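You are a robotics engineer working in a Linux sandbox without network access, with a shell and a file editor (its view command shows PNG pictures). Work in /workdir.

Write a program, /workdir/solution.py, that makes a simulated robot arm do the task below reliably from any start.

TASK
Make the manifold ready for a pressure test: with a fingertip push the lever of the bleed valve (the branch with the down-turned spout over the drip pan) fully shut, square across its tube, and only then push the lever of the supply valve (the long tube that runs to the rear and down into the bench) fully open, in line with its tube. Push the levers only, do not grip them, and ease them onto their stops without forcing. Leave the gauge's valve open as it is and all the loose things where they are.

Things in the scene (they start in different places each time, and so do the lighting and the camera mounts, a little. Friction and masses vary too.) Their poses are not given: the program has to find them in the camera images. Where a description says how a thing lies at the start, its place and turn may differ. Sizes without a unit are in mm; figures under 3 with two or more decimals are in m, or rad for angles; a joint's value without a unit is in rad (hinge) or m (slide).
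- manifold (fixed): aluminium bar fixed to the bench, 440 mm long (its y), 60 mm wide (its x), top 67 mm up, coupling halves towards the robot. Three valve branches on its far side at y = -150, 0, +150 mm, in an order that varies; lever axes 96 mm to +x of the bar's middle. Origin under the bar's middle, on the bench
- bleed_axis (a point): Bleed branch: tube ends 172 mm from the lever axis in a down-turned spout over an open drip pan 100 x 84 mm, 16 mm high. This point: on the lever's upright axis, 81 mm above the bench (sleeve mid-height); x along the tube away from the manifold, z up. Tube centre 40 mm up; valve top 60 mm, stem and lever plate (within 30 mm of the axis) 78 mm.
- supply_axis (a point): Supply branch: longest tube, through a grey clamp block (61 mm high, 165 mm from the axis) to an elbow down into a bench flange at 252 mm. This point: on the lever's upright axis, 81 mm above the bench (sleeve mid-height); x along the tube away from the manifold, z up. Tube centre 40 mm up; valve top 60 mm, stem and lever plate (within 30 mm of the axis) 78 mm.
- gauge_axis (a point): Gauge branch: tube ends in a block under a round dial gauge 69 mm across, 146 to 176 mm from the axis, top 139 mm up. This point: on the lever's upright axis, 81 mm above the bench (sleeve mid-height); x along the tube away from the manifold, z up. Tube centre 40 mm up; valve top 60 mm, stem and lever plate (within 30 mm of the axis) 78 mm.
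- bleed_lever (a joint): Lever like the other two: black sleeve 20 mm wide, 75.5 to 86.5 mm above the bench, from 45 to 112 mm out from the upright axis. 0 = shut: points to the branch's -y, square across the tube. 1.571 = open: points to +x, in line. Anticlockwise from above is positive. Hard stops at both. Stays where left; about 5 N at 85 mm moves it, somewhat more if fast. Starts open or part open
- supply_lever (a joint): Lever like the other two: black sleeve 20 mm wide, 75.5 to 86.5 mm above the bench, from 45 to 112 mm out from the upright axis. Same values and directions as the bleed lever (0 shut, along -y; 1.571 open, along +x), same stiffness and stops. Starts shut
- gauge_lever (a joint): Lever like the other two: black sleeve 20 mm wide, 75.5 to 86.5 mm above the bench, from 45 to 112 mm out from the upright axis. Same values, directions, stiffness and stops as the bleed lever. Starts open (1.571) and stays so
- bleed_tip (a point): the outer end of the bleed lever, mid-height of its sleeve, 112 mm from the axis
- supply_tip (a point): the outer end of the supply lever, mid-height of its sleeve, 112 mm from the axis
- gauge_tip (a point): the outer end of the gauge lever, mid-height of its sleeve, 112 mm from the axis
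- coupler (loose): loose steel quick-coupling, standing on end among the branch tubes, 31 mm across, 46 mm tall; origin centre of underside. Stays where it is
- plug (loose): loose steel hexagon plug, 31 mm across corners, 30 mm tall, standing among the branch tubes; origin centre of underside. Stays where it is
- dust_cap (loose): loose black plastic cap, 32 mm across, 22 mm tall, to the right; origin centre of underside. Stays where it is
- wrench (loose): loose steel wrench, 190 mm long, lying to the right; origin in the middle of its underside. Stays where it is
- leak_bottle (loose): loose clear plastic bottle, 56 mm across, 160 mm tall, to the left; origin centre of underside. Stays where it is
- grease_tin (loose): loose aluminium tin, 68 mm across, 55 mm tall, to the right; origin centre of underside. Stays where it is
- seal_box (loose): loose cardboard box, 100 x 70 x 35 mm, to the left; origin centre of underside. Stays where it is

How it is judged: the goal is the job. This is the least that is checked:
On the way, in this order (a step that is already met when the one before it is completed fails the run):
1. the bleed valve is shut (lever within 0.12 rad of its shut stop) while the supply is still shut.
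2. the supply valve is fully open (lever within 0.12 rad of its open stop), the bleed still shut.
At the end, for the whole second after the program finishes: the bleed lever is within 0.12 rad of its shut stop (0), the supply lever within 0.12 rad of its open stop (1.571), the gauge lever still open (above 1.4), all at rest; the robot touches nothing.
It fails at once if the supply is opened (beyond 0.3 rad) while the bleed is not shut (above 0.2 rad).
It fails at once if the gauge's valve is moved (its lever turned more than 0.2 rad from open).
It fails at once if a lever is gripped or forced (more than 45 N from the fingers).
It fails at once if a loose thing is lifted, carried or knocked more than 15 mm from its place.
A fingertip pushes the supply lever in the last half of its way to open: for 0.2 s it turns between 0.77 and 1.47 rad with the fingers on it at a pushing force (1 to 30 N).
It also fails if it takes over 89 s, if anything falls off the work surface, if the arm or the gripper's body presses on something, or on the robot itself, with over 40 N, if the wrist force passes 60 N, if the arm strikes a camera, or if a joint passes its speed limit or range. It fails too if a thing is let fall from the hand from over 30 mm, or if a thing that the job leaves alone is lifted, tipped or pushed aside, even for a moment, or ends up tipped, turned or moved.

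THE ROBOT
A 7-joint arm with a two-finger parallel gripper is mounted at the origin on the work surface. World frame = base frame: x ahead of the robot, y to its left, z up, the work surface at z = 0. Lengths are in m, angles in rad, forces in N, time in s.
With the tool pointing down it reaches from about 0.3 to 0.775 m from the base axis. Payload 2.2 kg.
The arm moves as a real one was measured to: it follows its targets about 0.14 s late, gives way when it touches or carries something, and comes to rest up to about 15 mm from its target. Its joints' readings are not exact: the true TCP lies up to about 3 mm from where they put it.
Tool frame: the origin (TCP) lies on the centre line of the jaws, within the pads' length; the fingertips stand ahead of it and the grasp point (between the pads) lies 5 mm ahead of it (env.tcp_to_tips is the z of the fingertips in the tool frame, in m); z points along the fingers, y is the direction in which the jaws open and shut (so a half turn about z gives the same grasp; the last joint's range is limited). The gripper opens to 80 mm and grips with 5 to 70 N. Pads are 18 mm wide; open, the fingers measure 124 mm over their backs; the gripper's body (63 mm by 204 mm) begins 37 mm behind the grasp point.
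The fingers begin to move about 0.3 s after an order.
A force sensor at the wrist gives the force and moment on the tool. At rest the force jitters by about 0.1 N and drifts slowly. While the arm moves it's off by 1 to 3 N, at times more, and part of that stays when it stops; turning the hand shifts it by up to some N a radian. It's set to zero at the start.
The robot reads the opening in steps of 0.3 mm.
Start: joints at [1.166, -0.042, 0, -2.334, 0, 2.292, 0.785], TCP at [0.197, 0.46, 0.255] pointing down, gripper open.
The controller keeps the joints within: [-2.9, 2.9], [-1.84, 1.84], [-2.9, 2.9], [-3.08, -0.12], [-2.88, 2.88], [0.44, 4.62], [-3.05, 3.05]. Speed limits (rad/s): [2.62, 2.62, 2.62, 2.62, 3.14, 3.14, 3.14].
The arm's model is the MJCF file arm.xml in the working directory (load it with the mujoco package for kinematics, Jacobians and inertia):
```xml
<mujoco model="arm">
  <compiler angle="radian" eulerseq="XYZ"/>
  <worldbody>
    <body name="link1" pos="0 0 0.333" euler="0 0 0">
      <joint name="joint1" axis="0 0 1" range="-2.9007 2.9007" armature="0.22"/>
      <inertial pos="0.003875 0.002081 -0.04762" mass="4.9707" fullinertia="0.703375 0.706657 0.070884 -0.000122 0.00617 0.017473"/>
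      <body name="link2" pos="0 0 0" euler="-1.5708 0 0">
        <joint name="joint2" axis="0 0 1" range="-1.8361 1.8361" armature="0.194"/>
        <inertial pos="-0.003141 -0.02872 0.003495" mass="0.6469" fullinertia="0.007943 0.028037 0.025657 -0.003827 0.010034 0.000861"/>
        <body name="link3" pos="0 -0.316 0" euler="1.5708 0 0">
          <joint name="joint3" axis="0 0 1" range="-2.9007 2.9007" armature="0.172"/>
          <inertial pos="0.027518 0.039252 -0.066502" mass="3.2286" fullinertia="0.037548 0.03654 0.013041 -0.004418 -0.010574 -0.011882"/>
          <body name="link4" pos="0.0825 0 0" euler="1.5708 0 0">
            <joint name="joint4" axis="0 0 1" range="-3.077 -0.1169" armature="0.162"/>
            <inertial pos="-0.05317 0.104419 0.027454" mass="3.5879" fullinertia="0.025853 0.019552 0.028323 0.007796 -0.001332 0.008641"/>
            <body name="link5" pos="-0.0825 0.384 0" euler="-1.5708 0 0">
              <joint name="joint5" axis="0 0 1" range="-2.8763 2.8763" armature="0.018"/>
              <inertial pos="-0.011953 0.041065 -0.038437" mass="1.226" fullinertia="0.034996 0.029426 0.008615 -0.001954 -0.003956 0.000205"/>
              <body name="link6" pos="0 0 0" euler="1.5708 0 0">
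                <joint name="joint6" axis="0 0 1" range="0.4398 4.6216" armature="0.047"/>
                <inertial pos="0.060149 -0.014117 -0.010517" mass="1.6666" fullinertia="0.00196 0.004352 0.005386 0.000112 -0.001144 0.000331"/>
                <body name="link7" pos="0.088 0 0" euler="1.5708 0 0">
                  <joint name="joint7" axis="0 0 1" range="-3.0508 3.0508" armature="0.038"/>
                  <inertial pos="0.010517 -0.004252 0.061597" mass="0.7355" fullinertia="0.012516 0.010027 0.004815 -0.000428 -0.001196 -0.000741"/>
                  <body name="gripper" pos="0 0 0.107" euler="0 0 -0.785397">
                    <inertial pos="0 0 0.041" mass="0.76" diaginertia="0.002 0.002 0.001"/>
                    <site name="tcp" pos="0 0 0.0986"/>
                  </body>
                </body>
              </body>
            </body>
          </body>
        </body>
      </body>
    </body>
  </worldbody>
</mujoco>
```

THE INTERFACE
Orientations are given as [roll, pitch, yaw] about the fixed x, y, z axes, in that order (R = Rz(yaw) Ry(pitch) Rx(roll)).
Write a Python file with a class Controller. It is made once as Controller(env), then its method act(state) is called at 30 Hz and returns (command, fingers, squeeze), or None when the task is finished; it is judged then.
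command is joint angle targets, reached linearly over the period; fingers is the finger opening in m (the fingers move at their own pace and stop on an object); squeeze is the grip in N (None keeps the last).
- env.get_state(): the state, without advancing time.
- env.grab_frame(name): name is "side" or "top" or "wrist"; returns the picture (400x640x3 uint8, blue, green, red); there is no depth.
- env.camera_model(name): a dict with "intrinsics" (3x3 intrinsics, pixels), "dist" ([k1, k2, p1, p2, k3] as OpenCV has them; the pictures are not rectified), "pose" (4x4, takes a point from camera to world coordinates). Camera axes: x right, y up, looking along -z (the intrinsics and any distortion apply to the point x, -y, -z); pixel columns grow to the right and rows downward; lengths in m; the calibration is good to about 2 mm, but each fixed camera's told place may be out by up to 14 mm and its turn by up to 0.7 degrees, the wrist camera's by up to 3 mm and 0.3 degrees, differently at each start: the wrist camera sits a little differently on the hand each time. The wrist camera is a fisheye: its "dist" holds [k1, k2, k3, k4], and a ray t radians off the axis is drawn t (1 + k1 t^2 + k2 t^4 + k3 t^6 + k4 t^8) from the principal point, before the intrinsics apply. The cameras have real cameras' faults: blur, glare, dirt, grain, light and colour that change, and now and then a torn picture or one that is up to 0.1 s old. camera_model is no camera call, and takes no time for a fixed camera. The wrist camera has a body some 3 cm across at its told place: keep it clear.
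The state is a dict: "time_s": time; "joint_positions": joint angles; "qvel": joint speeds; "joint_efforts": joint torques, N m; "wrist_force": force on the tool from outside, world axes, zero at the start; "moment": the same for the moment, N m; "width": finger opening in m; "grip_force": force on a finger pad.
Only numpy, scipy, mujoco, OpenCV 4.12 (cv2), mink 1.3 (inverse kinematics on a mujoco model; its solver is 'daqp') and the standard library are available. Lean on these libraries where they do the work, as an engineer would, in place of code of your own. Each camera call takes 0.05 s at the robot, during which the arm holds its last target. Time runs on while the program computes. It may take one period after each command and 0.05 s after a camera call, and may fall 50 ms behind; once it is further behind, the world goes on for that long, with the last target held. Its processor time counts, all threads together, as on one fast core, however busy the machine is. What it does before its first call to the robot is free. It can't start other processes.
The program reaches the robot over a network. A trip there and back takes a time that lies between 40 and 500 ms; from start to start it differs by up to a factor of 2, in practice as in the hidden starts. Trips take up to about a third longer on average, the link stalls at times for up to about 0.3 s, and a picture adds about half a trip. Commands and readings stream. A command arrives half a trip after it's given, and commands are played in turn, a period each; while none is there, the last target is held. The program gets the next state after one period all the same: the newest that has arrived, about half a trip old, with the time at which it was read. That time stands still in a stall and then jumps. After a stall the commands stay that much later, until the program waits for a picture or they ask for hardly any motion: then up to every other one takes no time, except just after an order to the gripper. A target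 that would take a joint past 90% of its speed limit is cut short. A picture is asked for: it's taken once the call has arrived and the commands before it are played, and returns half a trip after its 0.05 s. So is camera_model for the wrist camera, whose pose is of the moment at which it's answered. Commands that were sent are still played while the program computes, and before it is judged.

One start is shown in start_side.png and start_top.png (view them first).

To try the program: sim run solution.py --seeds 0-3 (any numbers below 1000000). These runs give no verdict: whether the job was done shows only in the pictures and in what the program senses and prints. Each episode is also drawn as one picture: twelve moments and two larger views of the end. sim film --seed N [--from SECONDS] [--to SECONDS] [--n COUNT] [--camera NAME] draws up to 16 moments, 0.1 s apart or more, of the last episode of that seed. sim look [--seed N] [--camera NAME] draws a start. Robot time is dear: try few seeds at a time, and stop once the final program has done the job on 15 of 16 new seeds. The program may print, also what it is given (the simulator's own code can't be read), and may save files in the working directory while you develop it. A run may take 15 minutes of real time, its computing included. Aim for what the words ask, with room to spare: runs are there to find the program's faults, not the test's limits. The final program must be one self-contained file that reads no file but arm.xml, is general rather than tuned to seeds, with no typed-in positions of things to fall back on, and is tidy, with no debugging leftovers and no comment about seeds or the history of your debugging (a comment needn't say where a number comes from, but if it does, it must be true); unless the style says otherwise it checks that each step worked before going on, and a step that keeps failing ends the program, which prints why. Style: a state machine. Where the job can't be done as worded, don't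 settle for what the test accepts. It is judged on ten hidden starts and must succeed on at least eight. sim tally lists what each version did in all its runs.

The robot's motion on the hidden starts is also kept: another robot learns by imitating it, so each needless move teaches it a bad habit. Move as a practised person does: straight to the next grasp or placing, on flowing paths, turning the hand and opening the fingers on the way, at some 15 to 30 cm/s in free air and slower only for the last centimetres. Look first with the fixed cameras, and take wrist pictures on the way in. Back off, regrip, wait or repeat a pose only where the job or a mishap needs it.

View /workdir/start_side.png

View /workdir/start_top.png

```bash
cd /workdir; ls -la; sim --help; sim run --help; sim look --help; sim film --help; nproc; python -V
```

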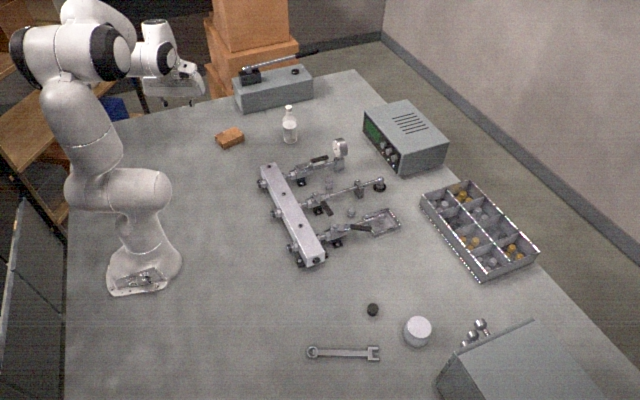

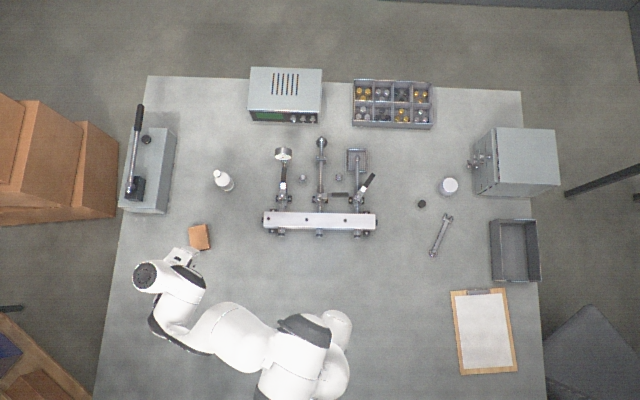

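```text
total 780
drwxr-xr-x  3 agent agent   4096 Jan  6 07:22 .
drwxr-xr-x 23 root  root    4096 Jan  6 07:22 ..
-rw-r--r--  1 agent agent   2535 Jan  1  1970 arm.xml
drwxr-xr-x  2 agent agent   4096 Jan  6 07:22 pics
-rw-r--r--  1 agent agent 410153 Jan  1  1970 start_side.png
-rw-r--r--  1 agent agent 368609 Jan  1  1970 start_top.png
usage: sim [-h] {run,look,film,tally} ...

positional arguments:
  {run,look,film,tally}

options:
  -h, --help            show this help message and exit
usage: sim run [-h] [--seeds SEEDS] [--film] program

positional arguments:
  program

options:
  -h, --help     show this help message and exit
  --seeds SEEDS
  --film
usage: sim look [-h] [--seed SEED] [--camera CAMERA]

options:
  -h, --help       show this help message and exit
  --seed SEED
  --camera CAMERA
usage: sim film [-h] [--seed SEED] [--from START] [--to STOP] [--n N]
                [--camera CAMERA]

options:
  -h, --help       show this help message and exit
  --seed SEED
  --from START
  --to STOP
  --n N
  --camera CAMERA
4
Python 3.13.15
```

```bash
cd /workdir; for s in 1 2 3; do sim look --seed $s; done; sim look --seed 1 --camera wrist; ls -la pics; sim tally
```

```text
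picture: /workdir/pics/look_1.png
picture: /workdir/pics/look_2.png
picture: /workdir/pics/look_3.png
picture: /workdir/pics/look_4.png
total 1252
drwxr-xr-x 2 agent agent   4096 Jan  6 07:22 .
drwxr-xr-x 3 agent agent   4096 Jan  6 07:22 ..
-rw-r--r-- 1 agent agent 308833 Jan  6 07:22 look_1.png
-rw-r--r-- 1 agent agent 291846 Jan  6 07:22 look_2.png
-rw-r--r-- 1 agent agent 318461 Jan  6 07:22 look_3.png
-rw-r--r-- 1 agent agent 346851 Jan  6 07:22 look_4.png
no runs yet
```

View /workdir/pics/look_1.png

View /workdir/pics/look_2.png

View /workdir/pics/look_4.png

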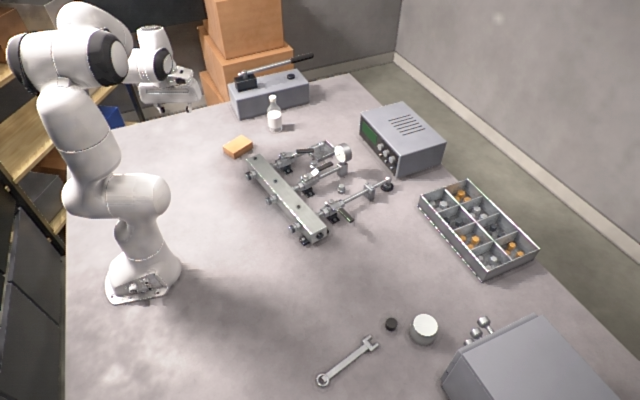

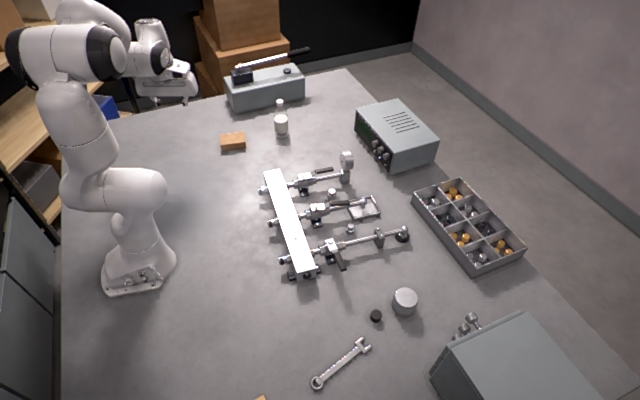

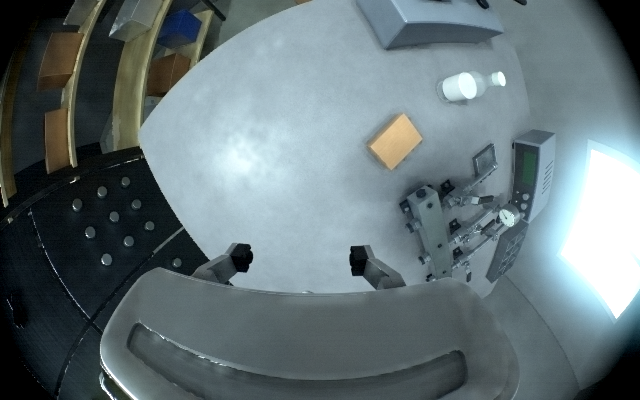

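```bash
cd /workdir; mkdir -p dev data; cat > dev/cap0.py <<'E'
import numpy as np, pickle, time, os, mujoco
class Controller:
    def __init__(s, env):
        s.env=env; s.n=0
    def act(s, st):
        e=s.env; d={}
        print(st, e.tcp_to_tips, [a for a in dir(e) if not a.startswith('_')])
        for c in ['top','side','wrist']:
            d[c]=(e.grab_frame(c), e.camera_model(c)); print(c,d[c][1], e.get_state()['time_s'])
        d['state']=st
        pickle.dump(d,open('/workdir/data/c0_%d.pkl'%time.time_ns(),'wb'))
        return None
E
sim run dev/cap0.py --seeds 1; ls data
```

```text
seed 1: ran (3.13 s)
  peaks (forces smoothed over 0.04 s; joint_speed as a share of its limit): {'wrist_N': 0.03, 'joint_speed': 0.0}
  printed:
    {'time_s': 0.0, 'joint_positions': array([ 1.16590023e+00, -4.13265210e-02, -5.99711957e-04, -2.33368395e+00,
            4.84586091e-07,  2.29234593e+00,  7.85398798e-01]), 'qvel': array([-0.00156825, -0.00026949,  0.00189962,  0.00133701,  0.00094733,
            0.00178938,  0.00090519]), 'joint_efforts': array([  0.07700843, -26.78358326,   0.08316913,  20.8256965 ,
             0.47847255,   2.29290437,  -0.03245576]), 'wrist_force': array([0., 0., 0.]), 'moment': array([ 0.0059163 , -0.01353622,  0.00400483]), 'grip_force': 0.0, 'width': 0.08035999999999999} 0.0136 ['PlanningError', 'camera_model', 'get_state', 'grab_frame', 'tcp_to_tips']
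    top {'intrinsics': array([[363.08333333,   0.        , 323.55      ],
           [  0.        , 362.63333333, 200.54166667],
           [  0.        ,   0.        ,   1.        ]]), 'dist': array([-0.05472,  0.05893, -0.00073,  0.0007 , -0.01938]), 'pose': array([[-0.03498718,  0.97249416, -0.2302846 ,  0.17751332],
           [-0.99928969, -0.03727035, -0.0055708 ,  0.01282733],
           [-0.01400035,  0.22992612,  0.97310738,  1.4736344 ],
           [ 0.        ,  0.        ,  0.        ,  1.        ]])} 0.3417
    side {'intrinsics': array([[393.66,   0.  , 311.07],
           [  0.  , 392.64, 201.75],
           [  0.  ,   0.  ,   1.  ]]), 'dist': array([-0.05142,  0.05377, -0.00019,  0.00067, -0.01749]), 'pose': array([[ 0.91781589,  0.302149  , -0.25752664,  0.18928475],
           [-0.39644748,  0.66313286, -0.63488913, -0.81081502],
           [-0.02105673,  0.68480712,  0.72842009,  1.00460952],
           [ 0.        ,  0.        ,  0.        ,  1.        ]])} 0.8667
    wrist {'intrinsics': array([[152.5 ,   0.  , 320.5 ],
           [  0.  , 152.2 , 197.15],
           [  0.  ,   0.  ,   1.  ]]), 'dist': array([ 0.1013, -0.0175,  0.    ,  0.    ]), 'pose': array([[ 9.18741377e-01,  3.65588591e-01,  1.49195390e-01,
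             2.42804505e-01],
           [-3.94859738e-01,  8.50886608e-01,  3.46522392e-01,
             5.30129638e-01],
           [-2.63725983e-04, -3.77275712e-01,  9.26100949e-01,
             3.33774875e-01],
           [ 0.00000000e+00,  0.00000000e+00,  0.00000000e+00,
             1.00000000e+00]])} 1.7
1 run
c0_1799220192686637713.pkl
```

```bash
cd /workdir; mkdir -p looks; for s in $(seq 1 24); do for c in top side; do f=$(sim look --seed $s --camera $c | awk '{print $2}'); mv $f looks/${c}_$s.png; done; done
python -c "
import cv2,numpy as np
ims=[cv2.resize(cv2.imread(f'looks/top_{s}.png')[110:270,220:420],None,fx=2,fy=2,interpolation=cv2.INTER_CUBIC) for s in range(1,25)]
for k in range(2): cv2.imwrite(f'pics/m{k}.png',np.vstack([np.hstack(ims[k*12+i*4:k*12+i*4+4]) for i in range(3)]))
print(cv2.imread('looks/top_1.png').shape)
"
```

View /workdir/pics/m0.png

View /workdir/pics/m1.png

```text
(400, 640, 3)
```

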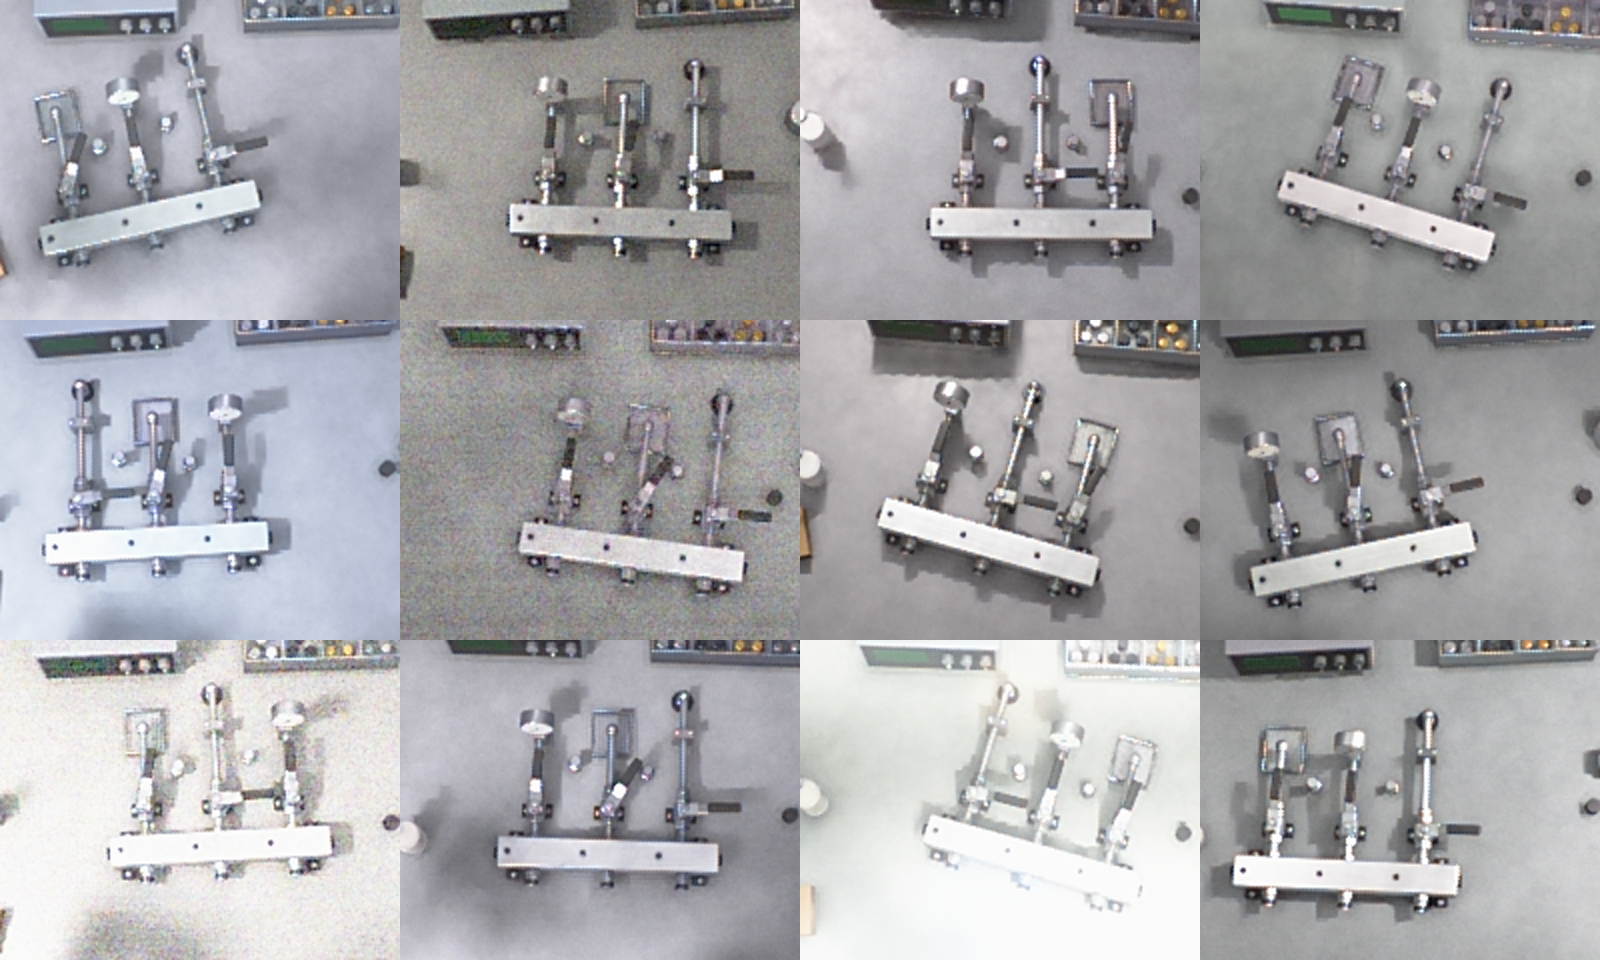

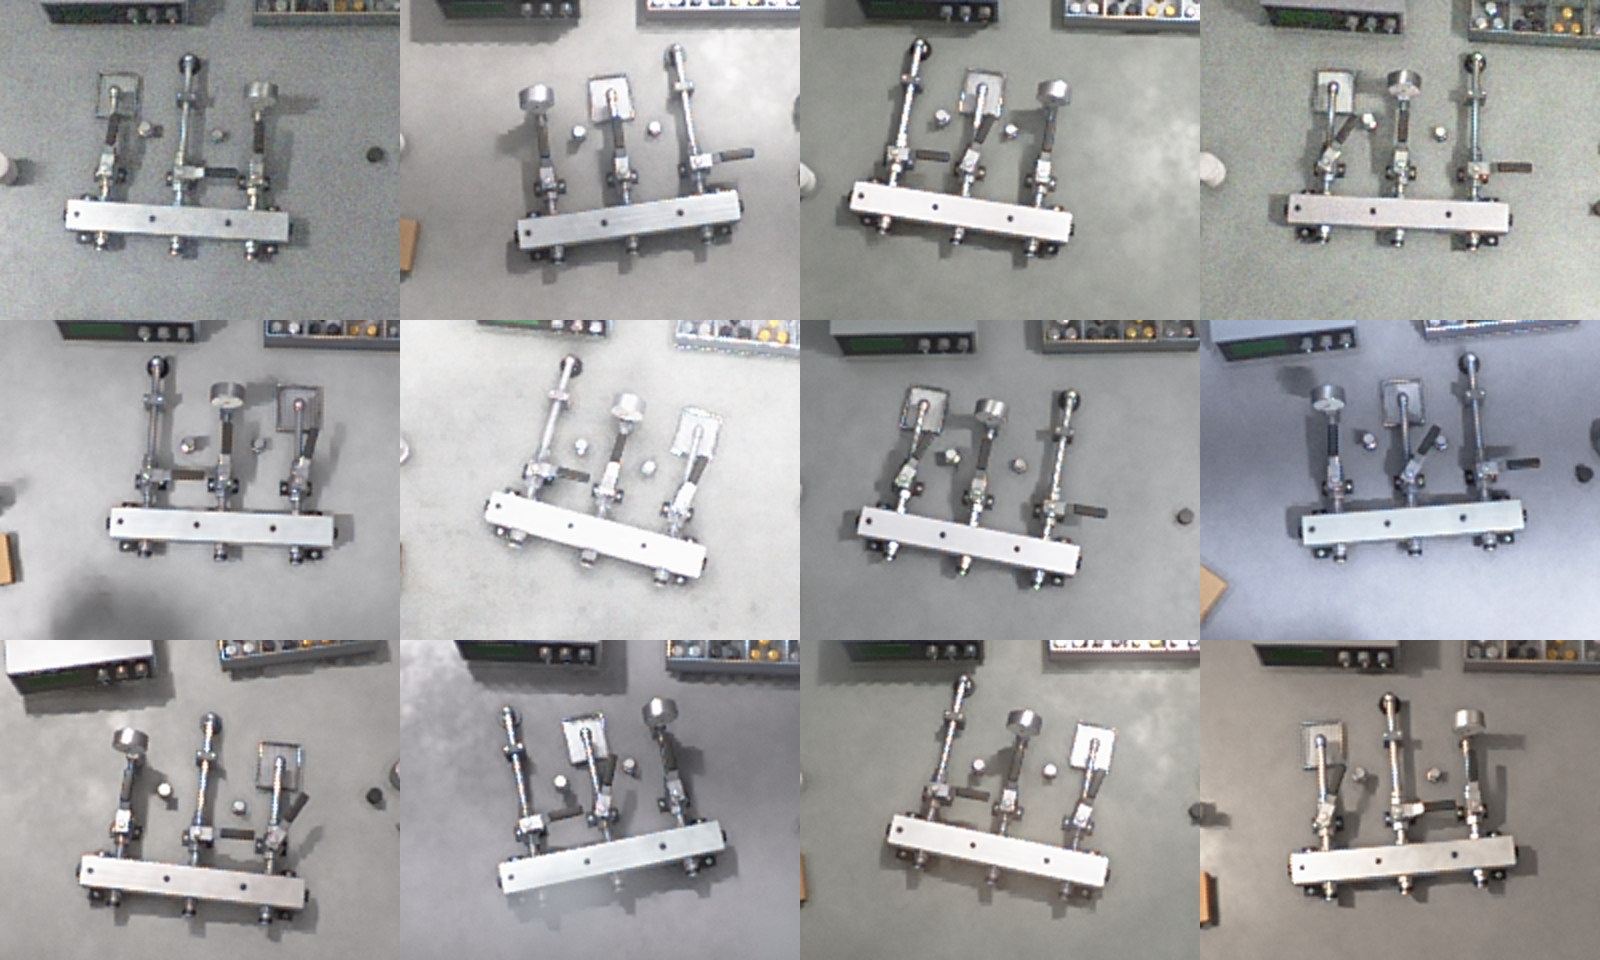

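```bash
cd /workdir; cat > dev/cap1.py <<'E'
import numpy as np, pickle, time, mujoco
from scipy.spatial.transform import Rotation as Rot
m=mujoco.MjModel.from_xml_path('arm.xml'); d=mujoco.MjData(m)
def fk(q):
    d.qpos[:]=q; mujoco.mj_kinematics(m,d); mujoco.mj_comPos(m,d); return d.site_xpos[0].copy(), d.site_xmat[0].reshape(3,3).copy()
def ik(q,p,R):
    q=q.copy()
    for i in range(4):
        p0,R0=fk(q); J=np.zeros((6,7)); mujoco.mj_jacSite(m,d,J[:3],J[3:],0)
        e=np.r_[p-p0,Rot.from_matrix(R@R0.T).as_rotvec()]
        P=np.linalg.pinv(J); n=np.zeros(7); n[2]=-0.1*q[2]
        q+=P@e+n-P@J@n
    return q
class Controller:
    def __init__(s, env):
        s.env=env; s.g=s.run(); next(s.g)
    def act(s, st):
        try: return s.g.send(st)
        except StopIteration: return None
    def run(s):
        st=yield
        e=s.env; D={'log':[],'w':[]}
        for c in ['top','side','wrist']:
            D[c]=(e.grab_frame(c), e.camera_model(c))
        D['state']=st
        q=st['joint_positions'].copy(); p,R=fk(q); yaw=np.arctan2(R[1,0],R[0,0]); print(R)
        for p1,y1,T in [((0.53,0.05,0.23),0,2.6),((0.56,-0.08,0.16),0,1.2)]:
            p1=np.array(p1); N=int(T*30)
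            for i in range(1,N+21):
                u=min(1,i/N); u=u**3*(10-15*u+6*u*u)
                pt=p+(p1-p)*u
                q=ik(q,pt,Rot.from_euler('xyz',[np.pi,0,yaw+(y1-yaw)*u]).as_matrix())
                st=yield (q,0.0,15)
                D['log'].append((q,pt,st))
            p,yaw=p1,y1
            im=e.grab_frame('wrist'); s1=e.get_state(); cm=e.camera_model('wrist'); s2=e.get_state()
            D['w'].append((im,cm,s1,s2)); print(st['time_s'],s1['time_s'],s2['time_s'],fk(s2['joint_positions'])[0]-p, s2['wrist_force'],s2['width'])
        pickle.dump(D,open('/workdir/data/c1_%d.pkl'%time.time_ns(),'wb'))
E
sim run dev/cap1.py --seeds 11-13; sim run dev/cap1.py --seeds 6
python -c "
import cv2,numpy as np,pickle,glob
ims=[np.hstack([w[0] for w in pickle.load(open(f,'rb'))['w']]) for f in sorted(glob.glob('data/c1*'))]
cv2.imwrite('pics/w.png',np.vstack(ims))"
```

View /workdir/pics/w.png

```text
seed 11: ran (9.65 s)
  peaks (forces smoothed over 0.04 s; joint_speed as a share of its limit): {'wrist_N': 1.51, 'joint_speed': 0.31}
  printed:
    [[ 3.94477388e-01  9.18905648e-01 -3.60860180e-05]
     [ 9.18905648e-01 -3.94477388e-01  1.31618949e-06]
     [-1.30256642e-05 -3.36788527e-05 -9.99999999e-01]]
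    4.8083 5.3167 5.6417 [-0.00398572  0.00030497 -0.00186147] [-1.11729329  0.48832885  0.04791896] 0.00056
    7.4583 7.975 8.225 [-0.00458171  0.0029566  -0.00113648] [-0.36788704  0.19527179  0.10214882] 0.00056
seed 12: ran (8.85 s)
  peaks (forces smoothed over 0.04 s; joint_speed as a share of its limit): {'wrist_N': 2.21, 'joint_speed': 0.31}
  printed:
    [[ 3.94481967e-01  9.18903682e-01 -3.56070783e-05]
     [ 9.18903682e-01 -3.94481967e-01  2.64750380e-06]
     [-1.16135493e-05 -3.37638679e-05 -9.99999999e-01]]
    4.4 4.6833 4.9583 [-0.00375405  0.00030482 -0.00202719] [-0.15015627  1.16175547  0.02359427] 0.00056
    6.8167 7.2083 7.45 [-0.00447834  0.00293528 -0.00126209] [0.18194687 0.69040247 0.54302883] 0.00056
seed 13: ran (10.94 s)
  peaks (forces smoothed over 0.04 s; joint_speed as a share of its limit): {'wrist_N': 1.0, 'joint_speed': 0.31}
  printed:
    [[ 3.94474122e-01  9.18907050e-01 -3.33410450e-05]
     [ 9.18907050e-01 -3.94474122e-01  4.69442969e-06]
     [-8.83843490e-06 -3.24891523e-05 -9.99999999e-01]]
    5.4417 6.0417 6.4833 [-0.00375163  0.00032159 -0.00204355] [1.21433827 1.57477771 0.41703873] 0.00056
    8.3667 9.0333 9.4667 [-0.00441864  0.00292879 -0.00133563] [1.2337767  1.02456782 0.09800093] 0.00056
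seed 11 drawn, picture: /workdir/pics/film_4_11.png
seed 12 drawn, picture: /workdir/pics/film_4_12.png
seed 13 drawn, picture: /workdir/pics/film_4_13.png
3 run
seed 6: ran (9.01 s)
  peaks (forces smoothed over 0.04 s; joint_speed as a share of its limit): {'wrist_N': 0.98, 'joint_speed': 0.3}
  printed:
    [[ 3.94476412e-01  9.18906067e-01 -2.94363865e-05]
     [ 9.18906067e-01 -3.94476412e-01  6.47746788e-06]
     [-5.65977557e-06 -2.96044824e-05 -1.00000000e+00]]
    4.5667 4.925 5.1417 [-0.00375346  0.00032119 -0.00204531] [ 0.53492973 -1.75998763 -0.23696964] 0.00056
    6.9667 7.3833 7.6167 [-0.00447049  0.00291345 -0.00127933] [ 0.70137971 -1.77962456  0.40911254] 0.00056
seed 6 drawn, picture: /workdir/pics/film_5_6.png
1 run
```

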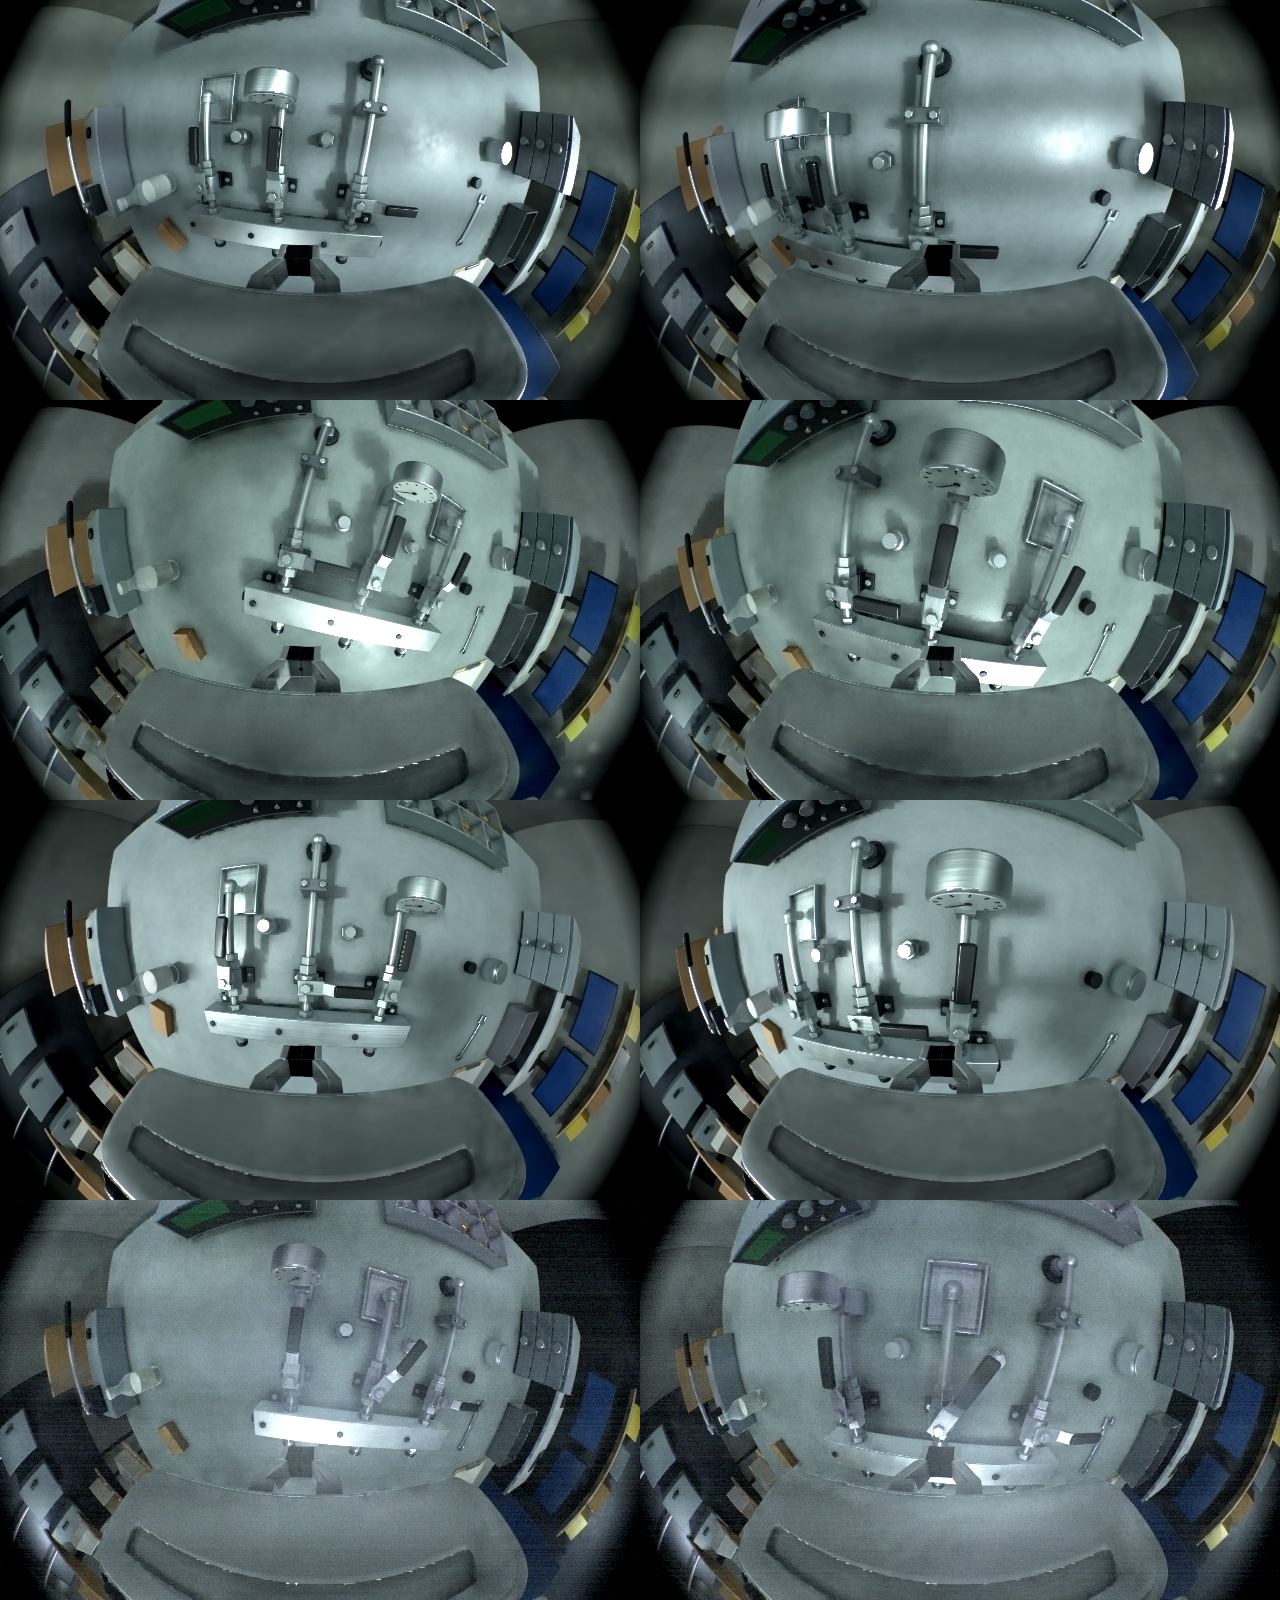

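```bash
cd /workdir; cat > dev/u.py <<'E'
import numpy as np,cv2,pickle,glob,sys
sys.path.insert(0,'/workdir/dev')
def proj(cm,P):
    T=cm['pose']; c=(P-T[:3,3])@T[:3,:3]*[1,-1,-1]; K=cm['intrinsics']; k=cm['dist']
    if len(k)==4:
        r=np.hypot(c[...,0],c[...,1])+1e-12; t=np.arctan2(r,c[...,2]); s=t*(1+k[0]*t**2+k[1]*t**4+k[2]*t**6+k[3]*t**8)/r
        x,y=c[...,0]*s,c[...,1]*s
    else:
        a,b=c[...,0]/c[...,2],c[...,1]/c[...,2]; r=a*a+b*b; s=1+k[0]*r+k[1]*r*r+k[4]*r**3
        x=a*s+2*k[2]*a*b+k[3]*(r+2*a*a); y=b*s+k[2]*(r+2*b*b)+2*k[3]*a*b
    return np.stack([K[0,0]*x+K[0,2],K[1,1]*y+K[1,2]],-1)
def ortho(im,cm,z,res=.001,x=(.85,.33),y=(.32,-.36)):
    X,Y=np.meshgrid(np.arange(*x,-res),np.arange(*y,-res),indexing='ij')
    uv=proj(cm,np.stack([X,Y,X*0+z],-1)).astype(np.float32)
    return cv2.remap(im,uv,None,cv2.INTER_CUBIC)
E
cat > dev/v1.py <<'E'
from u import *
from cap1 import fk
rows=[]
for f in sorted(glob.glob('data/c1*')):
    D=pickle.load(open(f,'rb'))
    rows.append(np.hstack([ortho(*D['top'],.084),ortho(*D['w'][0][:2],.084),ortho(*D['side'],.084)]))
    for cm,st in [(D['wrist'][1],D['state'])]+[(w[1],w[3]) for w in D['w']]:
        p,R=fk(st['joint_positions']); T=np.eye(4);T[:3,:3]=R;T[:3,3]=p
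        H=np.linalg.inv(T)@cm['pose']; print(H[:3,3].round(4),cv2.Rodrigues(H[:3,:3])[0].ravel().round(4))
    print(D['top'][1]['pose'][:3].round(3).ravel())
cv2.imwrite('pics/o.png',np.vstack(rows))
for q,pt,st in D['log'][::5]:
    print(round(st['time_s'],3),pt.round(4),fk(st['joint_positions'])[0].round(4),(st['joint_positions']-q).round(4),st['wrist_force'].round(1),st['width'])
E
python dev/v1.py
```

View /workdir/pics/o.png

```text
[ 0.0827  0.014  -0.079 ] [2.0092 2.0099 0.3939]
[ 0.0827  0.014  -0.0789] [2.0092 2.0099 0.3939]
[ 0.0827  0.014  -0.079 ] [2.0092 2.0099 0.3939]
[-0.063  0.973 -0.224  0.197 -0.998 -0.062  0.009  0.02  -0.005  0.224
  0.975  1.466]
[ 0.0828  0.014  -0.079 ] [2.0092 2.0099 0.3939]
[ 0.0828  0.014  -0.079 ] [2.0092 2.0099 0.3939]
[ 0.0828  0.014  -0.079 ] [2.0092 2.0099 0.3939]
[ 4.600e-02  9.740e-01 -2.210e-01  1.850e-01 -9.990e-01  4.400e-02
 -1.100e-02  2.000e-03 -1.000e-03  2.210e-01  9.750e-01  1.487e+00]
[ 0.0828  0.014  -0.079 ] [2.0092 2.0099 0.3939]
[ 0.0828  0.014  -0.079 ] [2.0092 2.0099 0.3939]
[ 0.0828  0.014  -0.079 ] [2.0092 2.0099 0.3939]
[-0.004  0.976 -0.217  0.217 -1.    -0.006 -0.006  0.01  -0.007  0.217
  0.976  1.486]
[ 0.0828  0.014  -0.079 ] [2.0092 2.0099 0.3939]
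[ 0.0828  0.014  -0.079 ] [2.0092 2.0099 0.3939]
[ 0.0828  0.014  -0.079 ] [2.0092 2.0099 0.3939]
[ 0.023  0.976 -0.215  0.217 -1.     0.024  0.003 -0.002  0.008  0.215
  0.977  1.47 ]
1.325 [0.1973 0.4596 0.2548] [0.1973 0.4596 0.2548] [ 0.0001  0.     -0.0001  0.      0.     -0.     -0.    ] [ 0.2 -0.  -0.2] 0.08035999999999999
1.492 [0.1986 0.458  0.2547] [0.1973 0.4596 0.2548] [ 0.0029  0.0026  0.0009  0.0034  0.0001 -0.0008 -0.001 ] [0.  0.2 0.2] 0.08035999999999999
1.642 [0.2048 0.4504 0.2543] [0.1974 0.4596 0.2548] [ 0.0157  0.0142  0.0053  0.0186  0.0005 -0.0044 -0.0053] [-0.2 -0.1  0.1] 0.08035999999999999
1.817 [0.2179 0.4342 0.2533] [0.1985 0.4591 0.2548] [ 0.0462  0.0378  0.0108  0.0492  0.0015 -0.0115 -0.0137] [-0.7  0.1 -0.5] 0.08035999999999999
2.0 [0.2388 0.4085 0.2517] [0.2037 0.4554 0.2534] [ 0.0966  0.0712  0.0115  0.089   0.0037 -0.0212 -0.0246] [-0.4  0.3  0. ] 0.06635999999999999
2.15 [0.2671 0.3736 0.2496] [0.2154 0.4455 0.2493] [ 0.156   0.1069  0.0141  0.1256  0.0073 -0.0316 -0.0346] [-0.4  1.2 -0.2] 0.051519999999999996
2.292 [0.3014 0.3314 0.2471] [0.2335 0.4285 0.2453] [ 0.2232  0.1259  0.0158  0.1429  0.0117 -0.0369 -0.0371] [-0.8  1.5 -0. ] 0.037239999999999995
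2.483 [0.3398 0.2842 0.2442] [0.2662 0.3924 0.2427] [ 0.2676  0.1024  0.0098  0.1155  0.015  -0.0359 -0.0317] [-0.5 -0.5  1.8] 0.018199999999999997
2.658 [0.3796 0.2351 0.2412] [0.3022 0.3482 0.2413] [ 2.996e-01  5.110e-02  2.000e-04  6.250e-02  1.510e-02 -3.330e-02
 -2.750e-02] [0.5 0.7 2.6] 0.00196
2.825 [0.4184 0.1873 0.2383] [0.3397 0.2997 0.2396] [ 0.3117 -0.0097 -0.0125 -0.0018  0.0115 -0.0272 -0.0271] [ 0.2 -2.1  2.6] 0.00056
2.967 [0.4537 0.1439 0.2357] [0.3712 0.2573 0.2381] [ 0.3209 -0.0665 -0.0251 -0.0639  0.006  -0.0188 -0.0328] [-0.4 -1.3 -1.9] 0.00056
3.142 [0.4834 0.1074 0.2335] [0.4055 0.2038 0.2387] [ 0.2805 -0.1226 -0.0368 -0.1253  0.0013 -0.0036 -0.0446] [1.9 3.  1.1] 0.00056
3.325 [0.5058 0.0798 0.2318] [0.438  0.1502 0.2387] [ 0.2194 -0.1483 -0.048  -0.158  -0.0014  0.0116 -0.0586] [ 1.  -0.5  2.3] 0.00056
3.492 [0.5205 0.0617 0.2307] [0.4673 0.1105 0.2373] [ 0.1687 -0.1333 -0.0557 -0.1469 -0.002   0.0185 -0.0617] [ 1.1 -1.6 -0.6] 0.00056
3.633 [0.5279 0.0526 0.2302] [0.4889 0.0851 0.2346] [ 0.1285 -0.1025 -0.0558 -0.1188 -0.0015  0.0225 -0.0551] [ 0.1 -2.3  0.9] 0.00056
3.817 [0.5299 0.0501 0.23  ] [0.5098 0.0628 0.2308] [ 0.0774 -0.0541 -0.0487 -0.0703 -0.0007  0.0236 -0.0396] [ 1.2 -2.8  0.1] 0.00056
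3.992 [0.53 0.05 0.23] [0.5214 0.0518 0.2283] [ 0.0454 -0.0229 -0.0401 -0.0375 -0.0003  0.023  -0.0277] [ 0.7 -1.6  0.2] 0.00056
4.15 [0.53 0.05 0.23] [0.5256 0.0489 0.2276] [ 0.0313 -0.0112 -0.0322 -0.024  -0.0001  0.0205 -0.0213] [ 1.5 -1.8 -0.3] 0.00056
4.292 [0.53 0.05 0.23] [0.5263 0.0495 0.2278] [ 0.027  -0.0095 -0.027  -0.0211 -0.      0.0192 -0.0178] [ 0.9 -1.5  0.3] 0.00056
4.483 [0.53 0.05 0.23] [0.5262 0.0504 0.228 ] [ 0.0254 -0.0095 -0.0236 -0.0208 -0.      0.0189 -0.0157] [ 0.7 -1.8 -0.4] 0.00056
5.242 [0.5302 0.0493 0.2296] [0.5262 0.0503 0.228 ] [ 0.0248 -0.0104 -0.022  -0.0208 -0.0001  0.0181 -0.0142] [ 0.5 -2.1 -0.1] 0.00056
5.417 [0.5323 0.0401 0.2247] [0.5262 0.0503 0.228 ] [ 0.0376 -0.0222 -0.0171 -0.0217 -0.0007  0.0071  0.004 ] [ 0.4 -1.9 -0.1] 0.00056
5.592 [0.5376 0.0172 0.2123] [0.5263 0.0497 0.2279] [ 0.0715 -0.0537 -0.0089 -0.0272 -0.0025 -0.019   0.0485] [ 1.  -1.5  0.6] 0.00056
5.742 [ 0.545 -0.015  0.195] [0.5263 0.0441 0.2256] [ 0.1146 -0.0989 -0.003  -0.0431 -0.0052 -0.0526  0.1097] [ 0.  -0.5  1.2] 0.00056
5.917 [ 0.5524 -0.0472  0.1777] [0.5293 0.0248 0.2162] [ 0.136  -0.1321 -0.0036 -0.0671 -0.0071 -0.065   0.1428] [ 0.5 -0.8  0.7] 0.00056
6.067 [ 0.5577 -0.0701  0.1653] [ 0.5347 -0.0028  0.2022] [ 0.1338 -0.1367 -0.0132 -0.0828 -0.0066 -0.0547  0.1337] [-0.  -1.9  1. ] 0.00056
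6.267 [ 0.5598 -0.0793  0.1604] [ 0.5425 -0.0386  0.1826] [ 0.0933 -0.0944 -0.0224 -0.0699 -0.0041 -0.027   0.0834] [ 0.7 -1.6  1.7] 0.00056
6.417 [ 0.56 -0.08  0.16] [ 0.5479 -0.0624  0.1694] [ 0.0575 -0.0512 -0.0276 -0.0469 -0.0018 -0.0088  0.0424] [ 1.  -1.5  0.7] 0.00056
6.583 [ 0.56 -0.08  0.16] [ 0.552  -0.0779  0.1601] [ 0.0329 -0.0176 -0.0296 -0.0252 -0.0007  0.0004  0.0174] [ 1.  -2.8 -0.6] 0.00056
6.767 [ 0.56 -0.08  0.16] [ 0.5543 -0.0795  0.158 ] [ 0.0268 -0.0072 -0.026  -0.0158 -0.0003  0.001   0.0138] [ 1.2 -1.4 -0.6] 0.00056
6.875 [ 0.56 -0.08  0.16] [ 0.5552 -0.0778  0.1585] [ 0.0271 -0.0072 -0.0234 -0.0145 -0.0001  0.001   0.0137] [ 1.2 -1.7  0.3] 0.00056
```

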